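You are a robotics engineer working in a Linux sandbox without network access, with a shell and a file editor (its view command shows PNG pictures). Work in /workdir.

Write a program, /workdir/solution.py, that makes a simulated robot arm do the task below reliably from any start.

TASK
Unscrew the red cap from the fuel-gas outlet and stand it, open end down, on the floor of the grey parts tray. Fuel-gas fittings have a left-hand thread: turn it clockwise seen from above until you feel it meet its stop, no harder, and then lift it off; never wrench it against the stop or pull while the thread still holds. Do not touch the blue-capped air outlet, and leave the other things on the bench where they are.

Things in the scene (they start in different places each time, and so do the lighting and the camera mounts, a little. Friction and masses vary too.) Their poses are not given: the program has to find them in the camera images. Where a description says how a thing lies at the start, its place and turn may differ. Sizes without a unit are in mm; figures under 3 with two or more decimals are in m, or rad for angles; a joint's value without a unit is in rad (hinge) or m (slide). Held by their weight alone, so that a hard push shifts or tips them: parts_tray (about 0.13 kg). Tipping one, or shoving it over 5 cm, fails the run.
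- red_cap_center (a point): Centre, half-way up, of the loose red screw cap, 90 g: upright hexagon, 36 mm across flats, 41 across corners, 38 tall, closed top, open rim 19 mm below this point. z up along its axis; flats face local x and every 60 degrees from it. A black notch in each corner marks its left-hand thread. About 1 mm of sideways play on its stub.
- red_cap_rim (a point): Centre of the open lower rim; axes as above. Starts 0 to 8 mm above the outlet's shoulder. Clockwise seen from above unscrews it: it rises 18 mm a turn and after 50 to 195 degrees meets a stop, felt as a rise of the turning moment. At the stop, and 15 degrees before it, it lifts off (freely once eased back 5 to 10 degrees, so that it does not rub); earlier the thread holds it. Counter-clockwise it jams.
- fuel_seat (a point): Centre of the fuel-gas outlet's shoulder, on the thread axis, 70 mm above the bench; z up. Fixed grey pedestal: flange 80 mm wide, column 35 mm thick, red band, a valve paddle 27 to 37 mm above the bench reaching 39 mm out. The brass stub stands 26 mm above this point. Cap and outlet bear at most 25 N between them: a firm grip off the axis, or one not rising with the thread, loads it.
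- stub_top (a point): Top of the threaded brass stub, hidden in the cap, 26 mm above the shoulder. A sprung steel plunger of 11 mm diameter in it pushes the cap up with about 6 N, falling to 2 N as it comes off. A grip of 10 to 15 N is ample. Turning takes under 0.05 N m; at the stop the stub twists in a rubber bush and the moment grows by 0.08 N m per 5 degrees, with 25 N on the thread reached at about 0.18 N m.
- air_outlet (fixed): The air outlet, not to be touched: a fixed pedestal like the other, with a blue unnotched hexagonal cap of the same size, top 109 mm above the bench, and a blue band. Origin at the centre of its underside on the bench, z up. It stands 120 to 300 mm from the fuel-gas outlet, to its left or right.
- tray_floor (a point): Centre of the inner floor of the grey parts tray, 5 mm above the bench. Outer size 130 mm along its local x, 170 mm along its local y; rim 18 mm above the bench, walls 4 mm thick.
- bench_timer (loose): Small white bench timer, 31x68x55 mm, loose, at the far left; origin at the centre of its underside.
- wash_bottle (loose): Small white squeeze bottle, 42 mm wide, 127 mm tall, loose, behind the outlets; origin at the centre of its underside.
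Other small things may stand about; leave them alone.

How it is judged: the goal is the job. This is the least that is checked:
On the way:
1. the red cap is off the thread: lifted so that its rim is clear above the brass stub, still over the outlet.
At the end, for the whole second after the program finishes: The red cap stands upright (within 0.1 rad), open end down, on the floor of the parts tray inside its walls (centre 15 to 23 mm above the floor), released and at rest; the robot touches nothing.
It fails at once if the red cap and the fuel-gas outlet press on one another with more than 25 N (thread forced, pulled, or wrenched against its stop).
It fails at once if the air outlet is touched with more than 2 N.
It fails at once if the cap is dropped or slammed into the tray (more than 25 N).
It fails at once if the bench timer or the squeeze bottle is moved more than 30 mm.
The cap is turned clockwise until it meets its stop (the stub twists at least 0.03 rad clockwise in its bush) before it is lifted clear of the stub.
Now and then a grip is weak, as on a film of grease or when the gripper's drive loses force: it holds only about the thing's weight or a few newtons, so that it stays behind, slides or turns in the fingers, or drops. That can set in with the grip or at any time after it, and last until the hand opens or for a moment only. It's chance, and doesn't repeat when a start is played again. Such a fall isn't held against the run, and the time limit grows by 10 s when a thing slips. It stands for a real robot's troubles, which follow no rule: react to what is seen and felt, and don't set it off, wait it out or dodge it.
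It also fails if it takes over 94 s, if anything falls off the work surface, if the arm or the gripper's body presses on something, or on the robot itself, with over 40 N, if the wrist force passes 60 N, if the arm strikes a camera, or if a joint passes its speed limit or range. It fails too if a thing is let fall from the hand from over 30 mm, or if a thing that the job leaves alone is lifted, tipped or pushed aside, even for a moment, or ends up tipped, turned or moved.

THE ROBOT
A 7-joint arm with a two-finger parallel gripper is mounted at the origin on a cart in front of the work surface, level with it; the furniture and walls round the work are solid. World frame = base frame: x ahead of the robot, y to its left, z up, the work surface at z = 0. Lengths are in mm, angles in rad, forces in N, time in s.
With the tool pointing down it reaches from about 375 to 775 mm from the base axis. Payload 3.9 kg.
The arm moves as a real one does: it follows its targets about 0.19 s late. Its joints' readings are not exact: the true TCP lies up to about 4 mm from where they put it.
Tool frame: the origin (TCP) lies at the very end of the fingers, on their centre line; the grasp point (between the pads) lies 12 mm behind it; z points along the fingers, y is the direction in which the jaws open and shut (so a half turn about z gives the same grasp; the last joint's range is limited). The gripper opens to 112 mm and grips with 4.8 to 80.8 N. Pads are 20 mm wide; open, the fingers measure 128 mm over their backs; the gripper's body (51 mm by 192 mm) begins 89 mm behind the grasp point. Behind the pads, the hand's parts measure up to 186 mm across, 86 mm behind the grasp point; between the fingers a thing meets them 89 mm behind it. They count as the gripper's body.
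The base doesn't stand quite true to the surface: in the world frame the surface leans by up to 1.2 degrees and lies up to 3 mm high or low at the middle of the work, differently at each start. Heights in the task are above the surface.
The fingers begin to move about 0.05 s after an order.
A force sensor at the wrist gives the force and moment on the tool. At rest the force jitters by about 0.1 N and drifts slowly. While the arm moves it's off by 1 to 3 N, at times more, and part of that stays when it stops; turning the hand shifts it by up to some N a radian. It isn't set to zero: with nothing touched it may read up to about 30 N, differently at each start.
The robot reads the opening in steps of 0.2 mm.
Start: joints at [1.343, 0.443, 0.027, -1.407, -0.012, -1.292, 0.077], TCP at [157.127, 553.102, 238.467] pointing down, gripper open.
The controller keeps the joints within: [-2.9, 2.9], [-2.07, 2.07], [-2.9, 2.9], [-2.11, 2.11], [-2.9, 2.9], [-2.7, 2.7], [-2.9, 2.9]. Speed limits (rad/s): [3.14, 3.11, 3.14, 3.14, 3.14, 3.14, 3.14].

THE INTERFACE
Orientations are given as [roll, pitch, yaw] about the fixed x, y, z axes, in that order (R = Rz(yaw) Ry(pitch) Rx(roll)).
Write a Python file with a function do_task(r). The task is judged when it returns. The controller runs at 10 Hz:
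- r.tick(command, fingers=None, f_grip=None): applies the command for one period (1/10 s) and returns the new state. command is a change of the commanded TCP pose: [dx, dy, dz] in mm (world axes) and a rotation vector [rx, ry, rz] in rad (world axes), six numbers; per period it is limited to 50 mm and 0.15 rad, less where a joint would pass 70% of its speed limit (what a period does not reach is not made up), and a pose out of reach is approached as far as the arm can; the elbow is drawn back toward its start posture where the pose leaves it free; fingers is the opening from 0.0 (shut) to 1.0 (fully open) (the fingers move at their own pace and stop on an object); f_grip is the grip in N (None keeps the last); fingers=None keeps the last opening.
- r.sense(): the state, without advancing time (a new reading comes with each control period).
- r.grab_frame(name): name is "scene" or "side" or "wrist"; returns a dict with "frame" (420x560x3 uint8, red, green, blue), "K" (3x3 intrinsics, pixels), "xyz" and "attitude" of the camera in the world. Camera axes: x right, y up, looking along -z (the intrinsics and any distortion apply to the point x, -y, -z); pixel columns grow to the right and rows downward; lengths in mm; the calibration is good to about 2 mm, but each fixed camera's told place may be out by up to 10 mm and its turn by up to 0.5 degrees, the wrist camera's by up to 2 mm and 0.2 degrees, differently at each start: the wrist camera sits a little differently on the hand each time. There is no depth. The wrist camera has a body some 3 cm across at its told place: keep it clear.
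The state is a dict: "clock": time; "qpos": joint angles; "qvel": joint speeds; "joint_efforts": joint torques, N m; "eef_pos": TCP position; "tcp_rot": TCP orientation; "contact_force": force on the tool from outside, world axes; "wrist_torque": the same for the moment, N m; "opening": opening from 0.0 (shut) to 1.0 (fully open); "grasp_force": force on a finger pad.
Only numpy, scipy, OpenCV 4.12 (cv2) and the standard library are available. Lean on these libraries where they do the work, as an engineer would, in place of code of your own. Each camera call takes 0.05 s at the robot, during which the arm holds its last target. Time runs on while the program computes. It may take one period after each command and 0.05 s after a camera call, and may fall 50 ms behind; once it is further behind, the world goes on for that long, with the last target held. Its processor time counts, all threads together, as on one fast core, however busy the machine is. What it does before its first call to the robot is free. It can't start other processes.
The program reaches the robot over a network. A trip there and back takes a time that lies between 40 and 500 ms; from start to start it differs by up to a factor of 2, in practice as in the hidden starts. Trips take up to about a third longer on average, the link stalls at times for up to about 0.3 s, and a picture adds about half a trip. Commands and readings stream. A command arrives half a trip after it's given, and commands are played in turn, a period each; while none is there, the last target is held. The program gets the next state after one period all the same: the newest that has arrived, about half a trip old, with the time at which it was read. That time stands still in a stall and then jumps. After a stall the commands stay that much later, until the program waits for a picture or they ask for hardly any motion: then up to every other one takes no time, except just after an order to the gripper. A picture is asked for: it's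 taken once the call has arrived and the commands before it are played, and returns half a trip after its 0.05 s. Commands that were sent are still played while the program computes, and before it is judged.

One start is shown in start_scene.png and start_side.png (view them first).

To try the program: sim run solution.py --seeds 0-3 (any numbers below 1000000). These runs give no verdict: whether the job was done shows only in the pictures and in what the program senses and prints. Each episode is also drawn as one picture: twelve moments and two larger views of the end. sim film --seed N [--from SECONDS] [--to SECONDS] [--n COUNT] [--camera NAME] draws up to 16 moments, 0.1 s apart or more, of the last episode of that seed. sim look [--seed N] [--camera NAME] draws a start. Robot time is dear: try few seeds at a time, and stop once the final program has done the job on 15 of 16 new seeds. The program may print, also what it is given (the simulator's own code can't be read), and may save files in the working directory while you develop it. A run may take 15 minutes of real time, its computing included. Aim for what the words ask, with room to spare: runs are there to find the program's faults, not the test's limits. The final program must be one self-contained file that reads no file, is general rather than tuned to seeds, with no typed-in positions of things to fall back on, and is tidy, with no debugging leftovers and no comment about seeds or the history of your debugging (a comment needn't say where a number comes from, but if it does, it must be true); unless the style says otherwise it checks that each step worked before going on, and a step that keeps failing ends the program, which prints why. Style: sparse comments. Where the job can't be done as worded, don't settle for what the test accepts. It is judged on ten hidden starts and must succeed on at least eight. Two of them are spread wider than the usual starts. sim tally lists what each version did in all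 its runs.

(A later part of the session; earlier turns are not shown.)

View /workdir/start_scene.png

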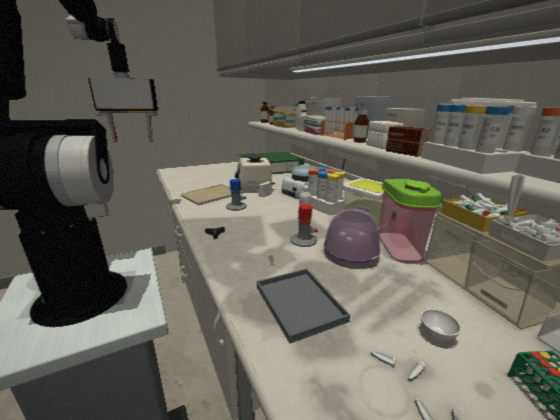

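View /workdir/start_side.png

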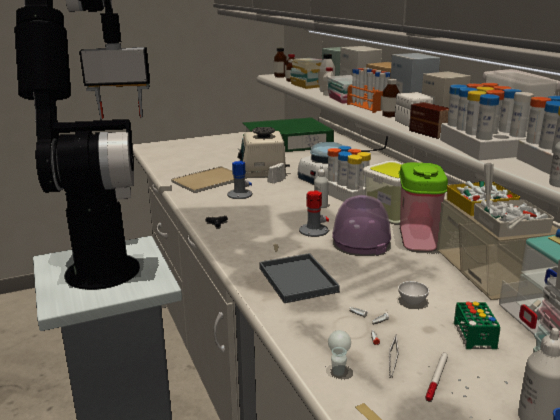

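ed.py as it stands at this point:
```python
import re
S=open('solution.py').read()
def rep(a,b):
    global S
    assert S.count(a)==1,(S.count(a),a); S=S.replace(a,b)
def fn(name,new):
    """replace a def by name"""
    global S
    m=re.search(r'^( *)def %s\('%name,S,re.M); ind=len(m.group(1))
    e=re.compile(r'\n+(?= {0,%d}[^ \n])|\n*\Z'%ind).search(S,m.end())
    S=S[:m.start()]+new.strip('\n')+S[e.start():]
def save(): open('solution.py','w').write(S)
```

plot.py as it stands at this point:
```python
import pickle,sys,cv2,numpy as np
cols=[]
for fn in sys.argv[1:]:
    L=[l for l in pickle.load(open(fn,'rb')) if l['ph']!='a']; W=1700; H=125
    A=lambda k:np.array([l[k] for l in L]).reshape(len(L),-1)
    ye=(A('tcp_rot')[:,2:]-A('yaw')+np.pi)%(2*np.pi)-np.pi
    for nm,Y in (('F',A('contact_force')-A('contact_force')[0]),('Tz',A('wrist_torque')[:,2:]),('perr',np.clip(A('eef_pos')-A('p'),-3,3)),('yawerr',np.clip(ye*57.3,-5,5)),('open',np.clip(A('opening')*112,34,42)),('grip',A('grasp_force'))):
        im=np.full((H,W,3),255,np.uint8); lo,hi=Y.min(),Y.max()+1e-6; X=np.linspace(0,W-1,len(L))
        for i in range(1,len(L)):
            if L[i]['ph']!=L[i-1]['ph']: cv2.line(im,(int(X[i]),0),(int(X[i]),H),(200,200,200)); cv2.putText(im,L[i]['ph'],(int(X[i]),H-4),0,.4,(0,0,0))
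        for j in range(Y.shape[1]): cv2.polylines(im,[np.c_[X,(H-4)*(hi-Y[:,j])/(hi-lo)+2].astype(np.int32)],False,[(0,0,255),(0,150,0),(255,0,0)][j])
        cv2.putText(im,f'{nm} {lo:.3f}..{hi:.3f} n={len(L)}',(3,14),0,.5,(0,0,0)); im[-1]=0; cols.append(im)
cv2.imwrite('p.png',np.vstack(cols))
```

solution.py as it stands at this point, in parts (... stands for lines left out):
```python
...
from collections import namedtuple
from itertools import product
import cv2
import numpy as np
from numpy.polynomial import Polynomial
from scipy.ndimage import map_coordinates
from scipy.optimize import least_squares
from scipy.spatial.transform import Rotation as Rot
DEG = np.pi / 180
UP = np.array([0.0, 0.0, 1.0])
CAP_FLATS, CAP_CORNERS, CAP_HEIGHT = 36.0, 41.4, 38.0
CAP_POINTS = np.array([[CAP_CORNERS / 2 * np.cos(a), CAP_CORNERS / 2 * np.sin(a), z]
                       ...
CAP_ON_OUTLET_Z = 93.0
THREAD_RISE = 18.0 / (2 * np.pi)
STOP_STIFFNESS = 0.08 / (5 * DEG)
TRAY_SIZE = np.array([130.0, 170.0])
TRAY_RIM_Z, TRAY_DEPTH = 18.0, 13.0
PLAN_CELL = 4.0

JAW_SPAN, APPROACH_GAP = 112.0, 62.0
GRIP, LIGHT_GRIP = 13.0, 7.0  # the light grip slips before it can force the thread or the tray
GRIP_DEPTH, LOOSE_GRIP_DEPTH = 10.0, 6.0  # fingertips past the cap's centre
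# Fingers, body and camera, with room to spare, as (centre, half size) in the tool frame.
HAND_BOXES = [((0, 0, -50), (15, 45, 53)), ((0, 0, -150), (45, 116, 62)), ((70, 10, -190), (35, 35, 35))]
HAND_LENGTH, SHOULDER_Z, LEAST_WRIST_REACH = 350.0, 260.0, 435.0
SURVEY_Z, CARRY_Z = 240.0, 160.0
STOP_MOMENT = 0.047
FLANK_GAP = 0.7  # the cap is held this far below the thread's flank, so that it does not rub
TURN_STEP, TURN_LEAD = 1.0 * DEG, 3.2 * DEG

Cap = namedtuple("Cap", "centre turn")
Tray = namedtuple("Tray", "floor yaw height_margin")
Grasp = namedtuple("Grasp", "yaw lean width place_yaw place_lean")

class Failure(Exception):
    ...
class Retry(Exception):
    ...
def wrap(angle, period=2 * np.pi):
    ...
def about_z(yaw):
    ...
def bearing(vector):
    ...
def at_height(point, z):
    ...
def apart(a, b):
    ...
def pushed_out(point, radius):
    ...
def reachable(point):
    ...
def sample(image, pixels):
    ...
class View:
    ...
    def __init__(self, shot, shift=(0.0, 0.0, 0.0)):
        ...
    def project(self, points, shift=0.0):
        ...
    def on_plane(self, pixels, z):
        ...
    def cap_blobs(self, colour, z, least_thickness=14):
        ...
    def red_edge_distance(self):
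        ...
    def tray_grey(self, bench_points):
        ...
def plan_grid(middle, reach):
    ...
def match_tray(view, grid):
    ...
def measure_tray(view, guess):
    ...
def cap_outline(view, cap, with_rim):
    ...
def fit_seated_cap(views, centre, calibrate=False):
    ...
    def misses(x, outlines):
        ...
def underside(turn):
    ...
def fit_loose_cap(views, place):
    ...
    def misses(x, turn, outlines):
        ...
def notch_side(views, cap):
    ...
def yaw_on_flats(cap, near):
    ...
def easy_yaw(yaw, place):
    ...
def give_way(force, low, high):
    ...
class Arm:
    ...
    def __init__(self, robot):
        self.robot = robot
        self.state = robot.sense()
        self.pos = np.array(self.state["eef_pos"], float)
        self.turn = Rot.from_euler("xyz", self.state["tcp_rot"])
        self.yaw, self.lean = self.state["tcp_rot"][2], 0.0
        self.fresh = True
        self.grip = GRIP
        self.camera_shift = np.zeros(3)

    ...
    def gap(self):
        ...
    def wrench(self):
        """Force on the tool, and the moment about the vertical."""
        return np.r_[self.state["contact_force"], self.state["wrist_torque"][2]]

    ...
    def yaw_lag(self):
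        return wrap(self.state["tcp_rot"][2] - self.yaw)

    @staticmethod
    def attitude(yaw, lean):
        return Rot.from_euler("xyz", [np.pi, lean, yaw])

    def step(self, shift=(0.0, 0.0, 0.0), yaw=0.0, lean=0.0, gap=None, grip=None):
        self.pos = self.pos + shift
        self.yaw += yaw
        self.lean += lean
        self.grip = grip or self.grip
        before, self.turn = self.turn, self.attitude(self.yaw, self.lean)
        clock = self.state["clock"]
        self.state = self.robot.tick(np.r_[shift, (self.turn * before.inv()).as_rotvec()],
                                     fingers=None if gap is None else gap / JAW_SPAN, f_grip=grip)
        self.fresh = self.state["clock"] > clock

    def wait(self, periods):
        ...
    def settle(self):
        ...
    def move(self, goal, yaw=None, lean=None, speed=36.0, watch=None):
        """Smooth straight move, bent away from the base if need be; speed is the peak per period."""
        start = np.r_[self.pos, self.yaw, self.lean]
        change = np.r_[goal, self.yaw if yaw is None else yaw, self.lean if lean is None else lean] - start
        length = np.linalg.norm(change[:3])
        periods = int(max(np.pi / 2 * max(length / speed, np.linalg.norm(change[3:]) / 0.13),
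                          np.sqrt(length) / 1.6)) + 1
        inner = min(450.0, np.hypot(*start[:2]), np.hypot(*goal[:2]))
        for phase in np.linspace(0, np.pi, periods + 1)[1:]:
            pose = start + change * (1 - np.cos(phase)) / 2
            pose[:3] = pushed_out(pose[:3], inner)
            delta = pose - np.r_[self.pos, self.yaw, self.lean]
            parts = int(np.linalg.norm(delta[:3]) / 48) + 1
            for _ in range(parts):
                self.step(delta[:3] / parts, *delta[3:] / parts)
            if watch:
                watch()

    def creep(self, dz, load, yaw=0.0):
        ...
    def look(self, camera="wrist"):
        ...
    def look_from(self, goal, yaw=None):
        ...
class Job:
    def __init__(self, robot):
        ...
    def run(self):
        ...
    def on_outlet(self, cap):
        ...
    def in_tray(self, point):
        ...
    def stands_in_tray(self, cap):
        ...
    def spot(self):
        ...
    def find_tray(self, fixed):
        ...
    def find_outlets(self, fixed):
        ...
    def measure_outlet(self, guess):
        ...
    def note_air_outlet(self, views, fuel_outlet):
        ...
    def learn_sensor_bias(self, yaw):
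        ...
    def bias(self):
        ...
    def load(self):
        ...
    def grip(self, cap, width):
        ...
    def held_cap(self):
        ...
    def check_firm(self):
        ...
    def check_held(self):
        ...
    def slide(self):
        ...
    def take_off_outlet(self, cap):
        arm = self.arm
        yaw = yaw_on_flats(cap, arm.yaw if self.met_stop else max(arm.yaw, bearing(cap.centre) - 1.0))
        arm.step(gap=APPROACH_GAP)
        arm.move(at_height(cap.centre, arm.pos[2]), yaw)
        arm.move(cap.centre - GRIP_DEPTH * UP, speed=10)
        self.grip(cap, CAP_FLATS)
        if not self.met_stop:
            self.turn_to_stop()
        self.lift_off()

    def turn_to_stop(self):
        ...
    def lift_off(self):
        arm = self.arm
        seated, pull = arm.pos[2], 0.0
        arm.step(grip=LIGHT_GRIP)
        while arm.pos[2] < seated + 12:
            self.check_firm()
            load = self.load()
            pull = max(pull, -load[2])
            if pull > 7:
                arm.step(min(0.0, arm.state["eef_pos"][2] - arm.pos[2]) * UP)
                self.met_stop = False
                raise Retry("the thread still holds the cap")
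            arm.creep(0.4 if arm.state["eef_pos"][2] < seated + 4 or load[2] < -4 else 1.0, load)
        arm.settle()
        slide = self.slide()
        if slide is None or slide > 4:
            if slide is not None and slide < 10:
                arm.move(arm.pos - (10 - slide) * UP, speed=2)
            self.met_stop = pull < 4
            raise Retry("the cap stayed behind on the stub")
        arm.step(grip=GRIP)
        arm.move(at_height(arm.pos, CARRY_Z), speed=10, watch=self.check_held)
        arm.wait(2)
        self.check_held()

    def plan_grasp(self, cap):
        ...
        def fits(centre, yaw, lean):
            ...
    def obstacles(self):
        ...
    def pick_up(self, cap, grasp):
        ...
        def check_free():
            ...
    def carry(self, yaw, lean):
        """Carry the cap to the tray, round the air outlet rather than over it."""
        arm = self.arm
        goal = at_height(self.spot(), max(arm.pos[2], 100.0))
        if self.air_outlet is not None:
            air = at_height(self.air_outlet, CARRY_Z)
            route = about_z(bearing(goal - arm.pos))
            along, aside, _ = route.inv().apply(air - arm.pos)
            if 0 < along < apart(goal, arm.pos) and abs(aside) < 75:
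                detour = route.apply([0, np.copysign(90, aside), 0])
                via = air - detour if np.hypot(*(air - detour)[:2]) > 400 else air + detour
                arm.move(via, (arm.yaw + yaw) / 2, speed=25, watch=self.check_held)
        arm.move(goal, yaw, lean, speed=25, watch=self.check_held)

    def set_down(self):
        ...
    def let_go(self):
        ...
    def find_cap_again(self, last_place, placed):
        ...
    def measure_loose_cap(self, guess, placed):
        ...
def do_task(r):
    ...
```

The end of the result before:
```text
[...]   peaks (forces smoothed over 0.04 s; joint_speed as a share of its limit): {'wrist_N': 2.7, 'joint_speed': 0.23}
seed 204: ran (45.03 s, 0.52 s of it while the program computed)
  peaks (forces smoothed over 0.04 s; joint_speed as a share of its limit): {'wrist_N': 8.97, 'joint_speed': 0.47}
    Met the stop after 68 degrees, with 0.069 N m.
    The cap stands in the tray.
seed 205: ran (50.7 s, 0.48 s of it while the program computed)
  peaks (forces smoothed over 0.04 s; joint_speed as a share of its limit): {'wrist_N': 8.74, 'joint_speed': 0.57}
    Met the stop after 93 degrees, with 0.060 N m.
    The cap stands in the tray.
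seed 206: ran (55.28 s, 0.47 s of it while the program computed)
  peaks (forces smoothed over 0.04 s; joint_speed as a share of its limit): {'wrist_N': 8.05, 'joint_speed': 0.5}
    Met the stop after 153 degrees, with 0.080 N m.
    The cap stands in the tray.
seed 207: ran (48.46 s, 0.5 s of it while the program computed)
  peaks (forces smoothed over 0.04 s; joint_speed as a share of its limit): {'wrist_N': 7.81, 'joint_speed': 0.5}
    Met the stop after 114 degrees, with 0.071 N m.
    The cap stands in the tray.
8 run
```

```bash
cd /workdir; cp $(ls -t pics/film_*_203.png|head -1) m.png; cat > p3.py <<'E'
import pickle
def do_task(r):
    pickle.dump([r.grab_frame(n) for n in ('scene','side')],open('d/s203.pk','wb'))
E
sim run p3.py --seeds 203 >/dev/null; python3 - <<'E'
from solution import *
import pickle
D=pickle.load(open('d/s203.pk','rb'))
for f in D:
    v=View(f); print(match_tray(v,plan_grid(np.array([540,0,9.]),(300,700))),v.cap_blobs(v.redness,93),f['xyz'])
cv2.imwrite('p.png',np.vstack([cv2.resize((255*(f['frame'][:260,:,::-1]/255)**.6).astype(np.uint8),None,fx=2,fy=2,interpolation=cv2.INTER_CUBIC) for f in D]))
E
```

View /workdir/m.png

View /workdir/p.png

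```text
(np.float32(0.87318295), array([ 612., -304.,    9.]), np.float64(0.0)) [array([619.09016568, 248.76263086,  93.        ])] [ 148.09812574 -649.21547216  444.22669986]
(np.float32(0.73599434), array([ 608., -292.,    9.]), np.float64(0.0)) [array([621.16268978, 254.63333878,  93.        ])] [ -102.45477677 -1283.21106182   664.42102108]
```

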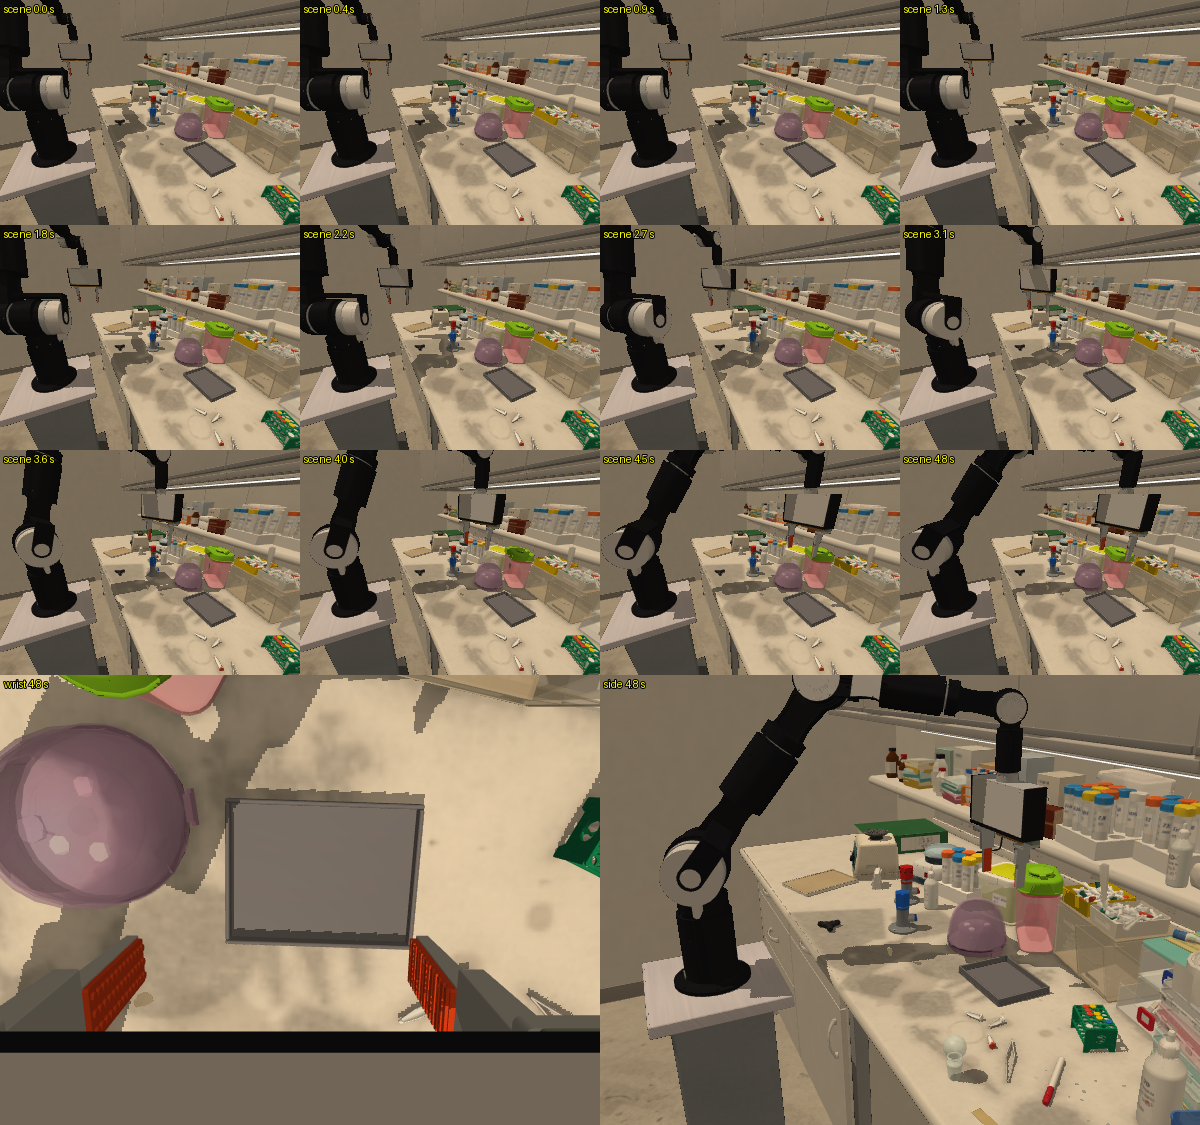

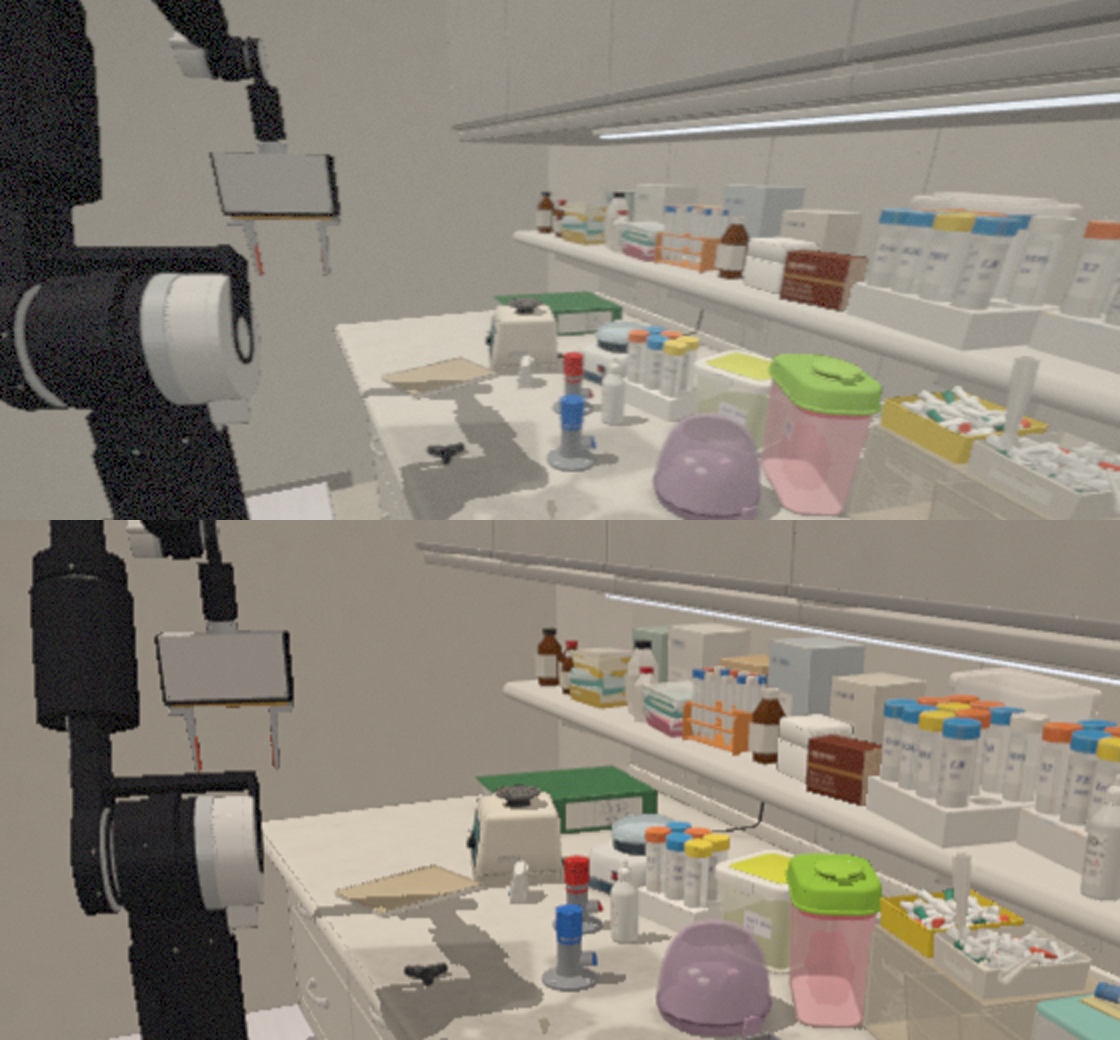

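```bash
cd /workdir; python3 - <<'E'
from solution import *
import pickle
np.set_printoptions(precision=0,suppress=True)
V=[View(f) for f in pickle.load(open('d/s203.pk','rb'))]
def tri(a,b):
    r=least_squares(lambda p:np.r_[V[0].project(p)-np.array(a)/2,V[1].project(p)-(np.array(b)-[0,520])/2],[600,500,500.]);return r.x,r.fun
print(tri((453,127),(416,545)),tri((460,141),(424,562)),'shelf',tri((513,235),(503,688)),'seam',tri((848,48),(792,585)),tri((632,92),(607,565)))
def onx(v,px,x):
    d=v.axes@np.linalg.solve(v.K,[*px,1]);return v.pos+d*(x-v.pos[0])/d[0]
for x in (640,660,680): print(x,onx(V[0],(424,23),x),onx(V[0],(424,33),x),onx(V[0],(424,46),x),onx(V[1],(560,52),x),onx(V[1],(560,68),x))
s=560/600
for px in ((411,32),(411,15),(411,49)): print(onx(V[1],np.array(px)*s,612))
print(V[1].project(np.array([[612,-304,240.],[612,-304,590],[650,-304,590]]))/s)
E
python3 -c "
import cv2
i=cv2.imread('m.png')[675:900,880:1120];cv2.imwrite('p.png',cv2.resize(i,None,fx=4,fy=4,interpolation=cv2.INTER_CUBIC))"
```

View /workdir/p.png

```text
(array([ 696., 1237.,  534.]), array([ 0., -0., -0.,  0.])) (array([ 724., 1269.,  497.]), array([ 0., -0., -0.,  0.])) shelf (array([ 902., 1261.,  207.]), array([ 1., -0., -0.,  0.])) seam (array([ 680., -187.,  555.]), array([-1., -1.,  1.,  1.])) (array([657., 197., 550.]), array([-6., -2.,  5.,  2.]))
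640 [ 640. -223.  547.] [ 640. -227.  531.] [ 640. -233.  510.] [ 640. -658.  564.] [ 640. -662.  541.]
660 [ 660. -206.  551.] [ 660. -210.  534.] [ 660. -216.  512.] [ 660. -641.  562.] [ 660. -646.  538.]
680 [ 680. -188.  555.] [ 680. -193.  538.] [ 680. -200.  515.] [ 680. -624.  559.] [ 680. -629.  535.]
[ 612. -235.  567.]
[ 612. -231.  599.]
[ 612. -238.  535.]
[[420. 200.]
 [433.  22.]
 [450.  21.]]
```

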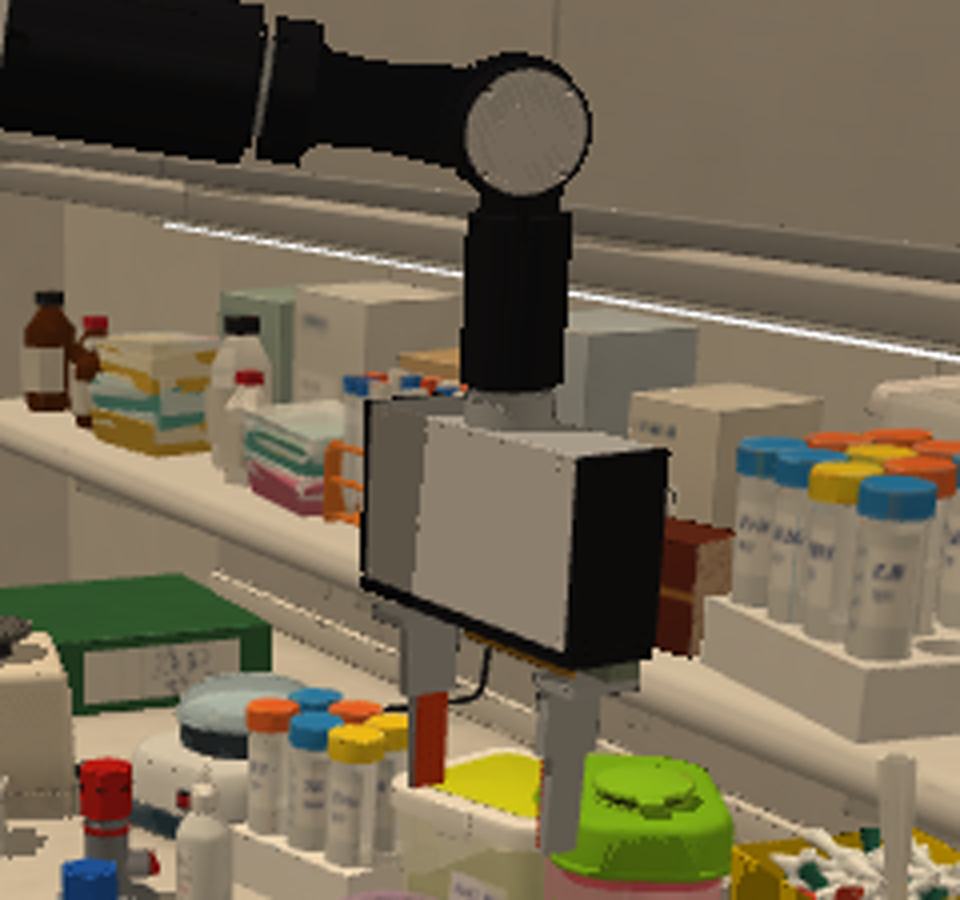

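```bash
cd /workdir; cp solution.py p4.py; cat >> p4.py <<'E'

def do_task(r):
    np.set_printoptions(precision=1,suppress=True)
    a=Arm(r)
    def probe(d,n):
        E=[]; p0=a.pos
        for i in range(n):
            a.step(np.array(d)*a.fresh); E.append(a.state['joint_efforts'][:4])
            if i>28 and np.abs(E[-1]-np.median(E[-9:-3],0))[[1,3]].max()>3:
                print('touch',a.state['eef_pos'],np.array(E[-5:])[:,1],flush=True); a.step(-6*np.array(d)); break
        else: print('free to',a.state['eef_pos'],flush=True)
        a.move(p0)
    a.move(np.array([540,250,220.]),0.); a.wait(10); probe([.8,0,0],130)
    a.move(np.array([540,0,220.])); a.wait(10); probe([.8,0,0],130)
    a.move(np.array([540,-330,220.])); a.move(np.array([540,-330,85.])); a.move(np.array([650,-330,85.])); a.wait(10); probe([0,0,.8],130)
E
sim run p4.py --seeds 203
```

```text
seed 203: stopped at 15.87 s: the arm or the gripper's body pressed on something with over 40 N (arm wrist2 on wall_cab2_c0) (15.87 s)
  peaks (forces smoothed over 0.04 s; joint_speed as a share of its limit): {'wrist_N': 1.01, 'joint_speed': 0.17}
  printed:
    touch [635.3 250.5 220.7] [-25.9 -25.9 -26.  -26.  -22. ]
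seed 203 drawn, picture: /workdir/pics/film_53_203.png
1 run
```

```bash
cd /workdir; sed -i '/540,250,220/d; /\[540,0,220/d; s/a.move(np.array(\[540,-330,220.\]));/a.move(np.array([540,-330,220.]),0.);/; s/probe(\[0,0,.8\],130)/probe([0,0,.5],200)/' p4.py; sim run p4.py --seeds 203
```

```text
seed 203: ran (11.92 s)
  peaks (forces smoothed over 0.04 s; joint_speed as a share of its limit): {'wrist_N': 1.73, 'joint_speed': 0.25}
  printed:
    touch [ 649.7 -329.5   99.6] [-65.4 -65.4 -65.4 -65.4 -65.3]
seed 203 drawn, picture: /workdir/pics/film_54_203.png
1 run
```

```bash
cd /workdir; cp solution.py p4.py; cat >> p4.py <<'E'

def do_task(r):
    np.set_printoptions(precision=1,suppress=True)
    a=Arm(r)
    a.move(np.array([540,-330,220.]),0.); a.move(np.array([540,-330,85.])); a.move(np.array([650,-330,85.])); a.wait(10); E=[]
    for i in range(200):
        a.step(.5*UP*a.fresh); s=a.state; E.append(s['joint_efforts'][1])
        if i%12==0: print(s['eef_pos'],s['joint_efforts'][:4],flush=True)
        if i>35 and (abs(E[-1]-np.median(E[-9:-3]))>3 or np.linalg.norm(a.pos-s['eef_pos'])>2.8): print('touch',s['eef_pos'],E[-4:],flush=True); a.step(-5*UP); break
E
sim run p4.py --seeds 203
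```

```text
seed 203: ran (17.52 s)
  peaks (forces smoothed over 0.04 s; joint_speed as a share of its limit): {'wrist_N': 1.73, 'joint_speed': 0.25}
  printed:
    [ 650.8 -330.    83.8] [ -9.4 -64.4   3.2   7.5]
    [ 650.2 -329.7   89.9] [ -9.4 -65.7   3.6   6.8]
    [ 650.1 -329.7   95.9] [ -9.4 -65.5   3.8   7. ]
    [ 649.4 -329.3  101.3] [ -9.4 -65.3   4.   16.1]
    [ 650.1 -329.7  107.9] [ -9.3 -65.2   4.1  18.7]
    [ 650.2 -329.7  113.9] [ -9.3 -65.    4.2  18.8]
    [ 650.1 -329.7  119.9] [ -9.3 -64.9   4.2  18.9]
    [ 650.1 -329.7  125.9] [ -9.3 -64.8   4.2  18.9]
    touch [ 649.6 -329.6  128.5] [np.float64(-64.81069542154002), np.float64(-64.81649384893673), np.float64(-66.94124912031673), np.float64(-69.06155869250495)]
seed 203 drawn, picture: /workdir/pics/film_55_203.png
1 run
```

```bash
cd /workdir; cat > e7.py <<'E'
from ed import *
rep('''SURVEY_Z, CARRY_Z = 240.0, 160.0
''','''SURVEY_Z, CARRY_Z = 240.0, 160.0
WRIST_MAX_X = 575.0  # wall cabinets overhang the back of the bench
''')
rep('''        self.grip = GRIP
''','''        self.grip = GRIP
        self.upright_below = 100.0
''')
rep('''        """Force on the tool, and the moment about the vertical."""
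        return np.r_[self.state["contact_force"], self.state["wrist_torque"][2]]
''','''        """Force on the tool, and the moment about its axis (counter-clockwise from above)."""
        return np.r_[self.state["contact_force"], -self.turn.apply(UP) @ self.state["wrist_torque"]]
''')
rep('''        return wrap(self.state["tcp_rot"][2] - self.yaw)
''','''        return (Rot.from_euler("xyz", self.state["tcp_rot"]) * self.turn.inv()).as_rotvec()[2]
''')
rep('''    def step(self, shift''','''    def tip_back(self, place):
        """Angle that keeps the wrist in front of the cabinets when the hand is far out and high."""
        high = np.clip((place[2] - self.upright_below) / 10, 0, 1)
        return high * np.arcsin(np.clip((place[0] - WRIST_MAX_X) / HAND_LENGTH, 0, 0.7))

    def step(self, shift''')
rep('''        before, self.turn = self.turn, self.attitude(self.yaw, self.lean)
''','''        before = self.turn
        self.turn = Rot.from_euler("y", -self.tip_back(self.pos)) * self.attitude(self.yaw, self.lean)
''')
rep('''            parts = int(np.linalg.norm(delta[:3]) / 48) + 1
''','''            tipping = abs(self.tip_back(pose) - self.tip_back(self.pos))
            parts = int(max(np.linalg.norm(delta[:3]) / 48, tipping / 0.02)) + 1
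''')
rep('''        arm.move(cap.centre - GRIP_DEPTH * UP, speed=10)
''','''        arm.upright_below = cap.centre[2] + 10
        arm.move(cap.centre - GRIP_DEPTH * UP, speed=10)
''')
rep('''        seated, pull = arm.pos[2], 0.0
''','''        seated, pull = arm.pos[2], 0.0
        arm.upright_below = seated + 20
''')
rep('''        goal = at_height(self.spot(), max(arm.pos[2], 100.0))
''','''        arm.upright_below = self.tray.floor[2] + 95
        goal = at_height(self.spot(), max(arm.pos[2], arm.upright_below))
''')
save()
E
python3 e7.py; cat solution.py devtail.py > dev.py; sim run dev.py --seeds 203 | tee o.txt; python3 plot.py $(grep ' id ' o.txt | awk '{print "d/l_"$2".pk"}'); cp $(grep -o '/workdir.*png' o.txt) m.png
```

View /workdir/m.png

```text
seed 203: ran (65.14 s, 0.51 s of it while the program computed)
  peaks (forces smoothed over 0.04 s; joint_speed as a share of its limit): {'wrist_N': 9.18, 'joint_speed': 0.45}
  printed:
    5.6 measure_tray ([ 592.94 -308.09   10.47], 0.00, 8.00) 
    9.0 fit_seated_cap (0.98, ([610.71 259.57  86.39], z[0. 0. 1.] y114), [0. 0. 0.]) 
    16.3 fit_seated_cap (0.92, ([612.06 256.54  88.75], z[0. 0. 1.] y114), [-0.9  -2.53  0.  ]) 
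    Met the stop after 134 degrees, with 0.079 N m.
    45.0 turn_to_stop  F [-6.92 -0.55 -4.52] [2.45 6.07 3.32] turned 134 peak 0.080
    47.3 slide 0.50 
    49.2 lift_off  F [-0.96 -0.56 -3.79] [ 2.01  1.17 -0.16]
    54.2 slide -0.50 
    60.0 slide 0.00 
    61.2 set_down  F [-1.31 -0.34 -0.55] [0.82 1.46 6.02] floor err -4.9
    63.5 fit_loose_cap (1.00, ([ 595.09 -307.76   28.61], z[0.   0.01 1.  ] y113)) 
    The cap stands in the tray.
    id 14809
seed 203 drawn, picture: /workdir/pics/film_56_203.png
1 run
```

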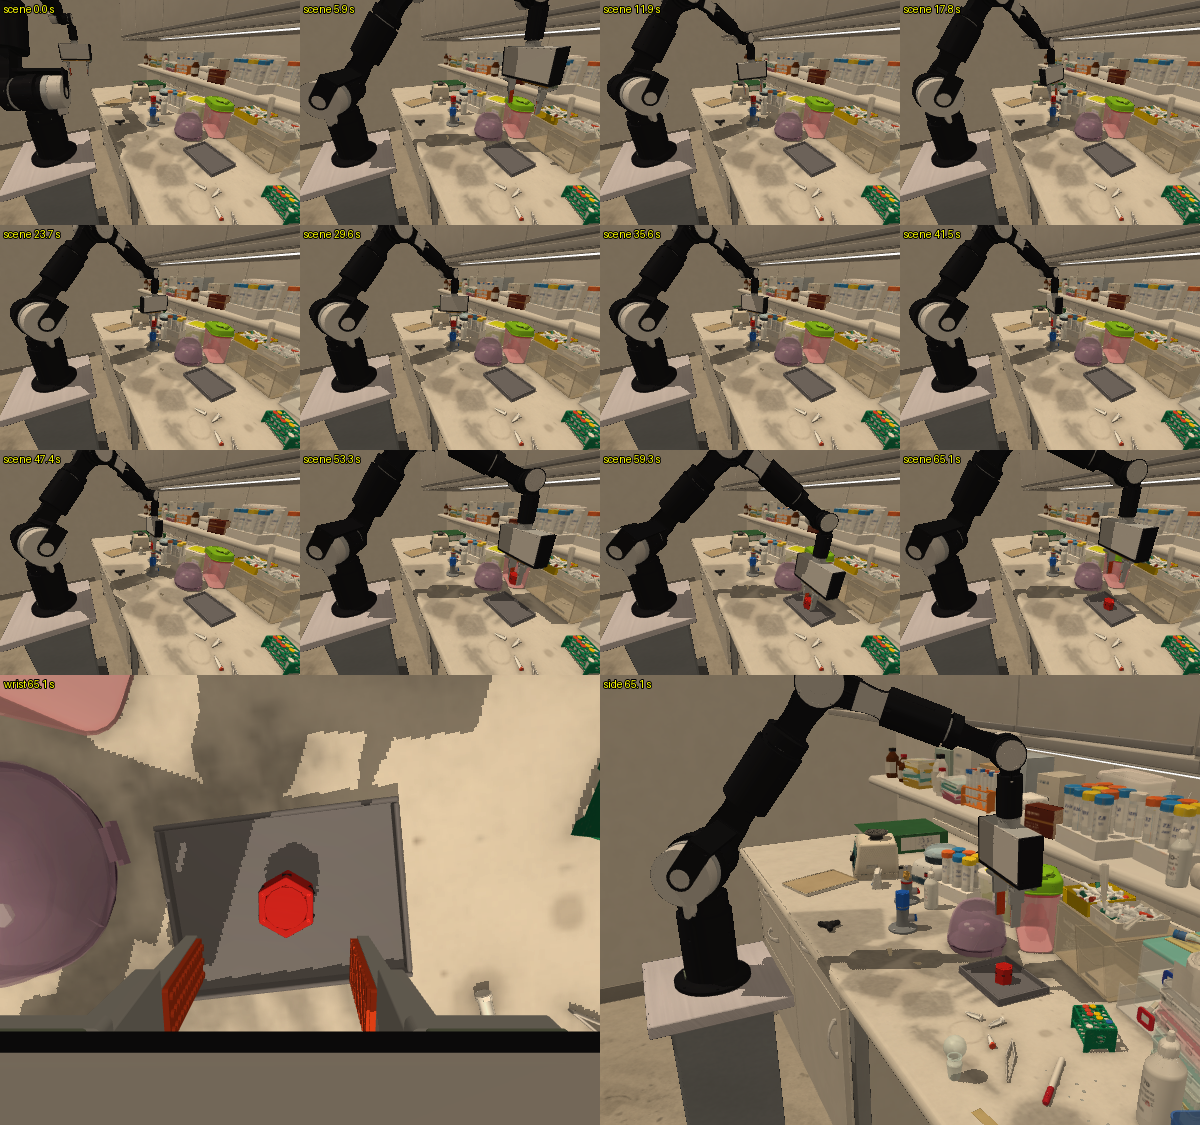

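```bash
cd /workdir; md5sum solution.py; sim run solution.py --seeds 300-307 | grep -v 'drawn\|printed'
```

```text
14a0183ea7397921e0320f419b101273  solution.py
seed 300: ran (60.28 s, 0.52 s of it while the program computed)
  peaks (forces smoothed over 0.04 s; joint_speed as a share of its limit): {'wrist_N': 11.54, 'joint_speed': 0.55}
    17.9 s: the grip on the cap is poor
    Met the stop after 154 degrees, with 0.062 N m.
    The cap stands in the tray.
seed 301: ran (58.37 s, 0.48 s of it while the program computed)
  peaks (forces smoothed over 0.04 s; joint_speed as a share of its limit): {'wrist_N': 6.39, 'joint_speed': 0.54}
    Met the stop after 166 degrees, with 0.065 N m.
    The cap stands in the tray.
seed 302: ran (57.1 s, 0.51 s of it while the program computed)
  peaks (forces smoothed over 0.04 s; joint_speed as a share of its limit): {'wrist_N': 5.99, 'joint_speed': 0.56}
    Met the stop after 151 degrees, with 0.083 N m.
    The cap stands in the tray.
seed 303: ran (59.3 s, 0.49 s of it while the program computed)
  peaks (forces smoothed over 0.04 s; joint_speed as a share of its limit): {'wrist_N': 4.77, 'joint_speed': 0.53}
    Met the stop after 158 degrees, with 0.085 N m.
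    The cap stands in the tray.
seed 304: ran (43.28 s, 0.48 s of it while the program computed)
  peaks (forces smoothed over 0.04 s; joint_speed as a share of its limit): {'wrist_N': 7.9, 'joint_speed': 0.56}
    Met the stop after 79 degrees, with 0.071 N m.
    The cap stands in the tray.
seed 305: ran (45.58 s, 0.49 s of it while the program computed)
  peaks (forces smoothed over 0.04 s; joint_speed as a share of its limit): {'wrist_N': 8.77, 'joint_speed': 0.56}
    Met the stop after 69 degrees, with 0.073 N m.
    The cap stands in the tray.
seed 306: ran (51.47 s, 0.47 s of it while the program computed)
  peaks (forces smoothed over 0.04 s; joint_speed as a share of its limit): {'wrist_N': 9.07, 'joint_speed': 0.55}
    Met the stop after 90 degrees, with 0.083 N m.
    The cap stands in the tray.
seed 307: ran (50.71 s, 0.42 s of it while the program computed)
  peaks (forces smoothed over 0.04 s; joint_speed as a share of its limit): {'wrist_N': 8.13, 'joint_speed': 0.52}
    Met the stop after 106 degrees, with 0.082 N m.
    The cap stands in the tray.
8 run
```

```bash
cd /workdir; sim run solution.py --seeds 308-315 | grep -v 'drawn\|printed'; python3 -c "
import cv2,glob,numpy as np
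I=[]
for s in range(300,316):
    im=cv2.imread(glob.glob(f'pics/film_*_{s}.png')[0])[675:]; im=cv2.resize(im,None,fx=.55,fy=.55,interpolation=cv2.INTER_AREA); cv2.putText(im,str(s),(5,30),0,.7,(0,255,0),2); I.append(im)
I+=[I[0]*0]*2
cv2.imwrite('m.png',np.vstack([np.hstack(I[i:i+3]) for i in range(0,18,3)]))"; sim tally | tail -25; sed -n 1,48p solution.py; grep -n '#\|print\|open(' solution.py
```

View /workdir/m.png

```text
seed 308: ran (50.33 s, 0.53 s of it while the program computed)
  peaks (forces smoothed over 0.04 s; joint_speed as a share of its limit): {'wrist_N': 7.64, 'joint_speed': 0.54}
    Met the stop after 156 degrees, with 0.059 N m.
    The cap stands in the tray.
seed 309: ran (55.99 s, 0.54 s of it while the program computed)
  peaks (forces smoothed over 0.04 s; joint_speed as a share of its limit): {'wrist_N': 4.74, 'joint_speed': 0.61}
    Met the stop after 160 degrees, with 0.067 N m.
    The cap stands in the tray.
seed 310: ran (49.13 s, 0.5 s of it while the program computed)
  peaks (forces smoothed over 0.04 s; joint_speed as a share of its limit): {'wrist_N': 6.37, 'joint_speed': 0.56}
    Met the stop after 111 degrees, with 0.073 N m.
    The cap stands in the tray.
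seed 311: ran (43.79 s, 0.49 s of it while the program computed)
  peaks (forces smoothed over 0.04 s; joint_speed as a share of its limit): {'wrist_N': 7.37, 'joint_speed': 0.44}
    Met the stop after 73 degrees, with 0.069 N m.
    The cap stands in the tray.
seed 312: ran (53.03 s, 0.61 s of it while the program computed)
  peaks (forces smoothed over 0.04 s; joint_speed as a share of its limit): {'wrist_N': 8.42, 'joint_speed': 0.5}
    Met the stop after 98 degrees, with 0.075 N m.
    The cap stands in the tray.
seed 313: ran (50.58 s, 0.57 s of it while the program computed)
  peaks (forces smoothed over 0.04 s; joint_speed as a share of its limit): {'wrist_N': 6.48, 'joint_speed': 0.45}
    Met the stop after 109 degrees, with 0.066 N m.
    The cap stands in the tray.
seed 314: ran (48.2 s, 0.47 s of it while the program computed)
  peaks (forces smoothed over 0.04 s; joint_speed as a share of its limit): {'wrist_N': 5.68, 'joint_speed': 0.53}
    Met the stop after 134 degrees, with 0.062 N m.
    The cap stands in the tray.
seed 315: ran (56.3 s, 0.5 s of it while the program computed)
  peaks (forces smoothed over 0.04 s; joint_speed as a share of its limit): {'wrist_N': 5.97, 'joint_speed': 0.62}
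    Met the stop after 148 degrees, with 0.070 N m.
    The cap stands in the tray.
8 run
versions 1-5: 16 runs
version 6, devdrop.py: 3 runs, on seeds 1,7-8; peak wrist force 8 N, highest fall 101 mm, largest shift of a thing to be left alone 0 mm
version 7, devdrop.py: 3 runs, on seeds 7-8,10; peak wrist force 10 N, highest fall 123 mm, largest shift of a thing to be left alone 0 mm
version 8, solution.py: 16 runs, on seeds 100-115; peak wrist force 21 N, highest fall 0 mm, largest shift of a thing to be left alone 0 mm
version 9, dev.py: 2 runs, on seeds 110,112; peak wrist force 21 N, highest fall 0 mm, largest shift of a thing to be left alone 0 mm
version 10, dev.py: 3 runs, on seeds 107,110,112; peak wrist force 11 N, highest fall 0 mm, largest shift of a thing to be left alone 0 mm
version 11, solution.py: 8 runs, on seeds 200-207; peak wrist force 9 N, highest fall 1 mm, largest shift of a thing to be left alone 0 mm
version 12, p3.py: 1 runs, on seeds 203; peak wrist force 0 N, highest fall 0 mm, largest shift of a thing to be left alone 0 mm
version 13, p4.py: 1 runs, on seeds 203; peak wrist force 1 N, highest fall 0 mm, largest shift of a thing to be left alone 0 mm
version 14, p4.py: 1 runs, on seeds 203; peak wrist force 2 N, highest fall 0 mm, largest shift of a thing to be left alone 0 mm
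version 15, p4.py: 1 runs, on seeds 203; peak wrist force 2 N, highest fall 0 mm, largest shift of a thing to be left alone 0 mm
version 16, dev.py: 1 runs, on seeds 203; peak wrist force 9 N, highest fall 0 mm, largest shift of a thing to be left alone 0 mm
version 17, solution.py as it stands: 16 runs, on seeds 300-315; peak wrist force 12 N, highest fall 0 mm, largest shift of a thing to be left alone 0 mm
"""Unscrew the red left-hand cap from the fuel-gas outlet and stand it in the parts tray.

Lengths are in mm, angles in rad, forces in N and moments in N m.
"""
from collections import namedtuple
from itertools import product

import cv2
import numpy as np
from numpy.polynomial import Polynomial
from scipy.ndimage import map_coordinates
from scipy.optimize import least_squares
from scipy.spatial.transform import Rotation as Rot

DEG = np.pi / 180
UP = np.array([0.0, 0.0, 1.0])

CAP_FLATS, CAP_CORNERS, CAP_HEIGHT = 36.0, 41.4, 38.0
CAP_POINTS = np.array([[CAP_CORNERS / 2 * np.cos(a), CAP_CORNERS / 2 * np.sin(a), z]
                       for z in (CAP_HEIGHT / 2, -CAP_HEIGHT / 2)
                       for a in np.arange(30, 360, 60) * DEG])
CAP_ON_OUTLET_Z = 93.0
THREAD_RISE = 18.0 / (2 * np.pi)
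STOP_STIFFNESS = 0.08 / (5 * DEG)
TRAY_SIZE = np.array([130.0, 170.0])
TRAY_RIM_Z, TRAY_DEPTH = 18.0, 13.0
PLAN_CELL = 4.0

JAW_SPAN, APPROACH_GAP = 112.0, 62.0
GRIP, LIGHT_GRIP = 13.0, 7.0  # the light grip slips before it can force the thread or the tray
GRIP_DEPTH, LOOSE_GRIP_DEPTH = 10.0, 6.0  # fingertips past the cap's centre
# Fingers, body and camera, with room to spare, as (centre, half size) in the tool frame.
HAND_BOXES = [((0, 0, -50), (15, 45, 53)), ((0, 0, -150), (45, 116, 62)), ((70, 10, -190), (35, 35, 35))]
HAND_LENGTH, SHOULDER_Z, LEAST_WRIST_REACH = 350.0, 260.0, 435.0
SURVEY_Z, CARRY_Z = 240.0, 160.0
WRIST_MAX_X = 575.0  # wall cabinets overhang the back of the bench
STOP_MOMENT = 0.047
FLANK_GAP = 0.7  # the cap is held this far below the thread's flank, so that it does not rub
TURN_STEP, TURN_LEAD = 1.0 * DEG, 3.2 * DEG

Cap = namedtuple("Cap", "centre turn")
Tray = namedtuple("Tray", "floor yaw height_margin")
Grasp = namedtuple("Grasp", "yaw lean width place_yaw place_lean")


class Failure(Exception):
    """The job cannot go on."""

30:GRIP, LIGHT_GRIP = 13.0, 7.0  # the light grip slips before it can force the thread or the tray
31:GRIP_DEPTH, LOOSE_GRIP_DEPTH = 10.0, 6.0  # fingertips past the cap's centre
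32:# Fingers, body and camera, with room to spare, as (centre, half size) in the tool frame.
36:WRIST_MAX_X = 575.0  # wall cabinets overhang the back of the bench
38:FLANK_GAP = 0.7  # the cap is held this far below the thread's flank, so that it does not rub
425:                print(f"{arm.state['clock']:.1f} s: {trouble}")
461:        # The blue cap can hide the red one from the fixed cameras.
568:        # So early in the turn, a rise is more likely friction than the stop.
578:            # A bounded lead over the last reading bounds the overshoot, even when the link stalls.
598:        print(f"Met the stop after {self.turned / DEG:.0f} degrees, with {peak:.3f} N m.")
810:        print("The cap stands in the tray.")
812:        print(f"Stopped: {failure}.")
```

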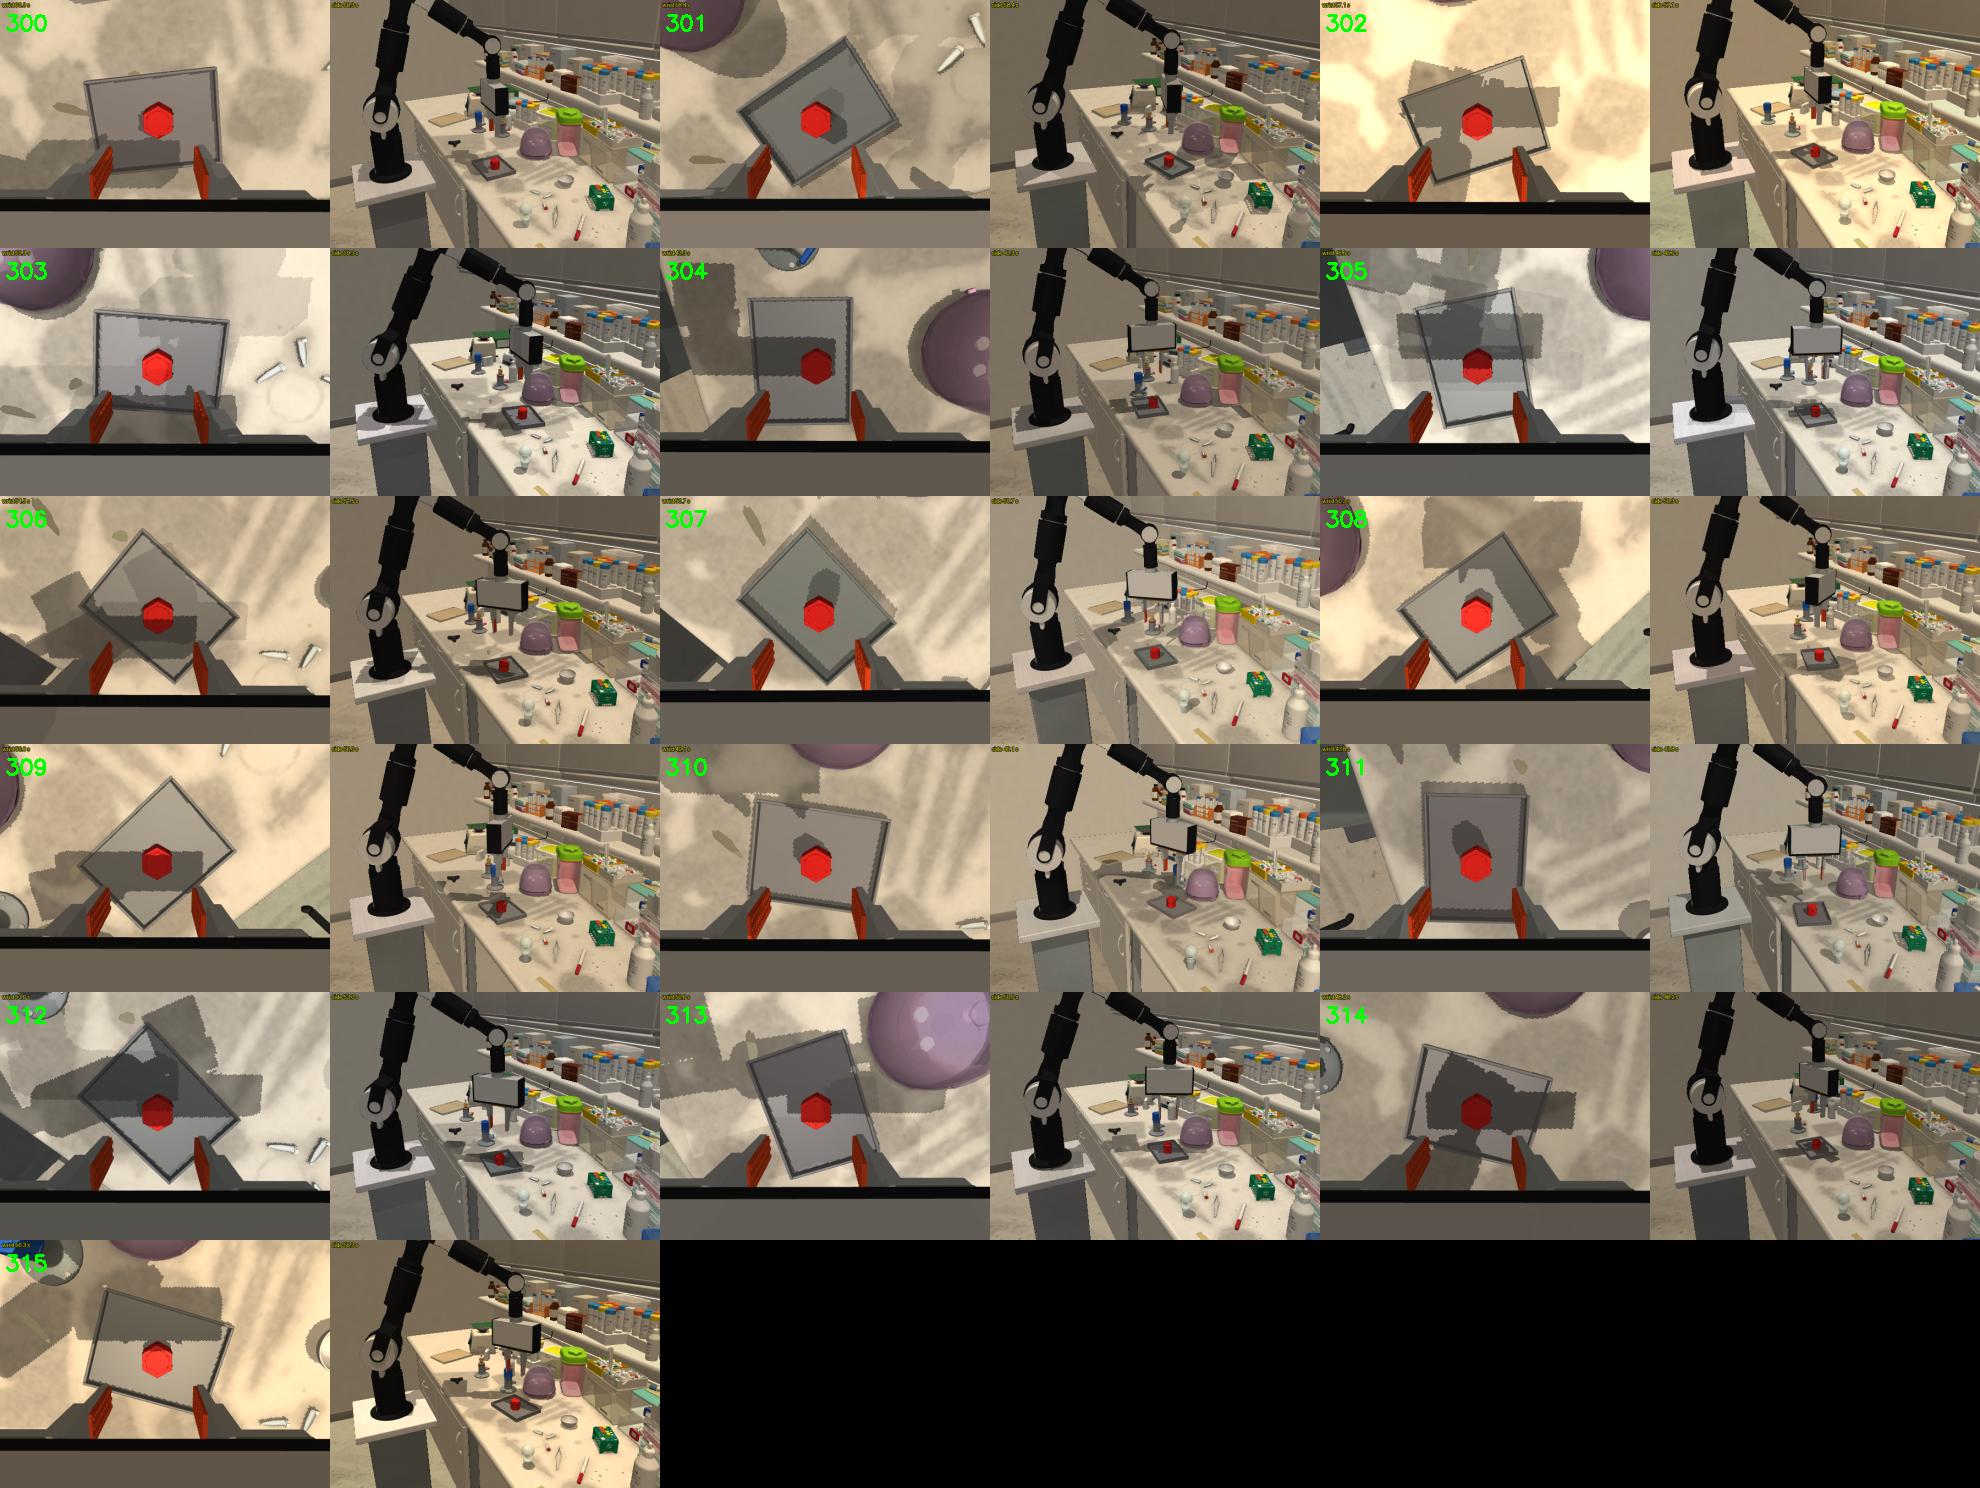

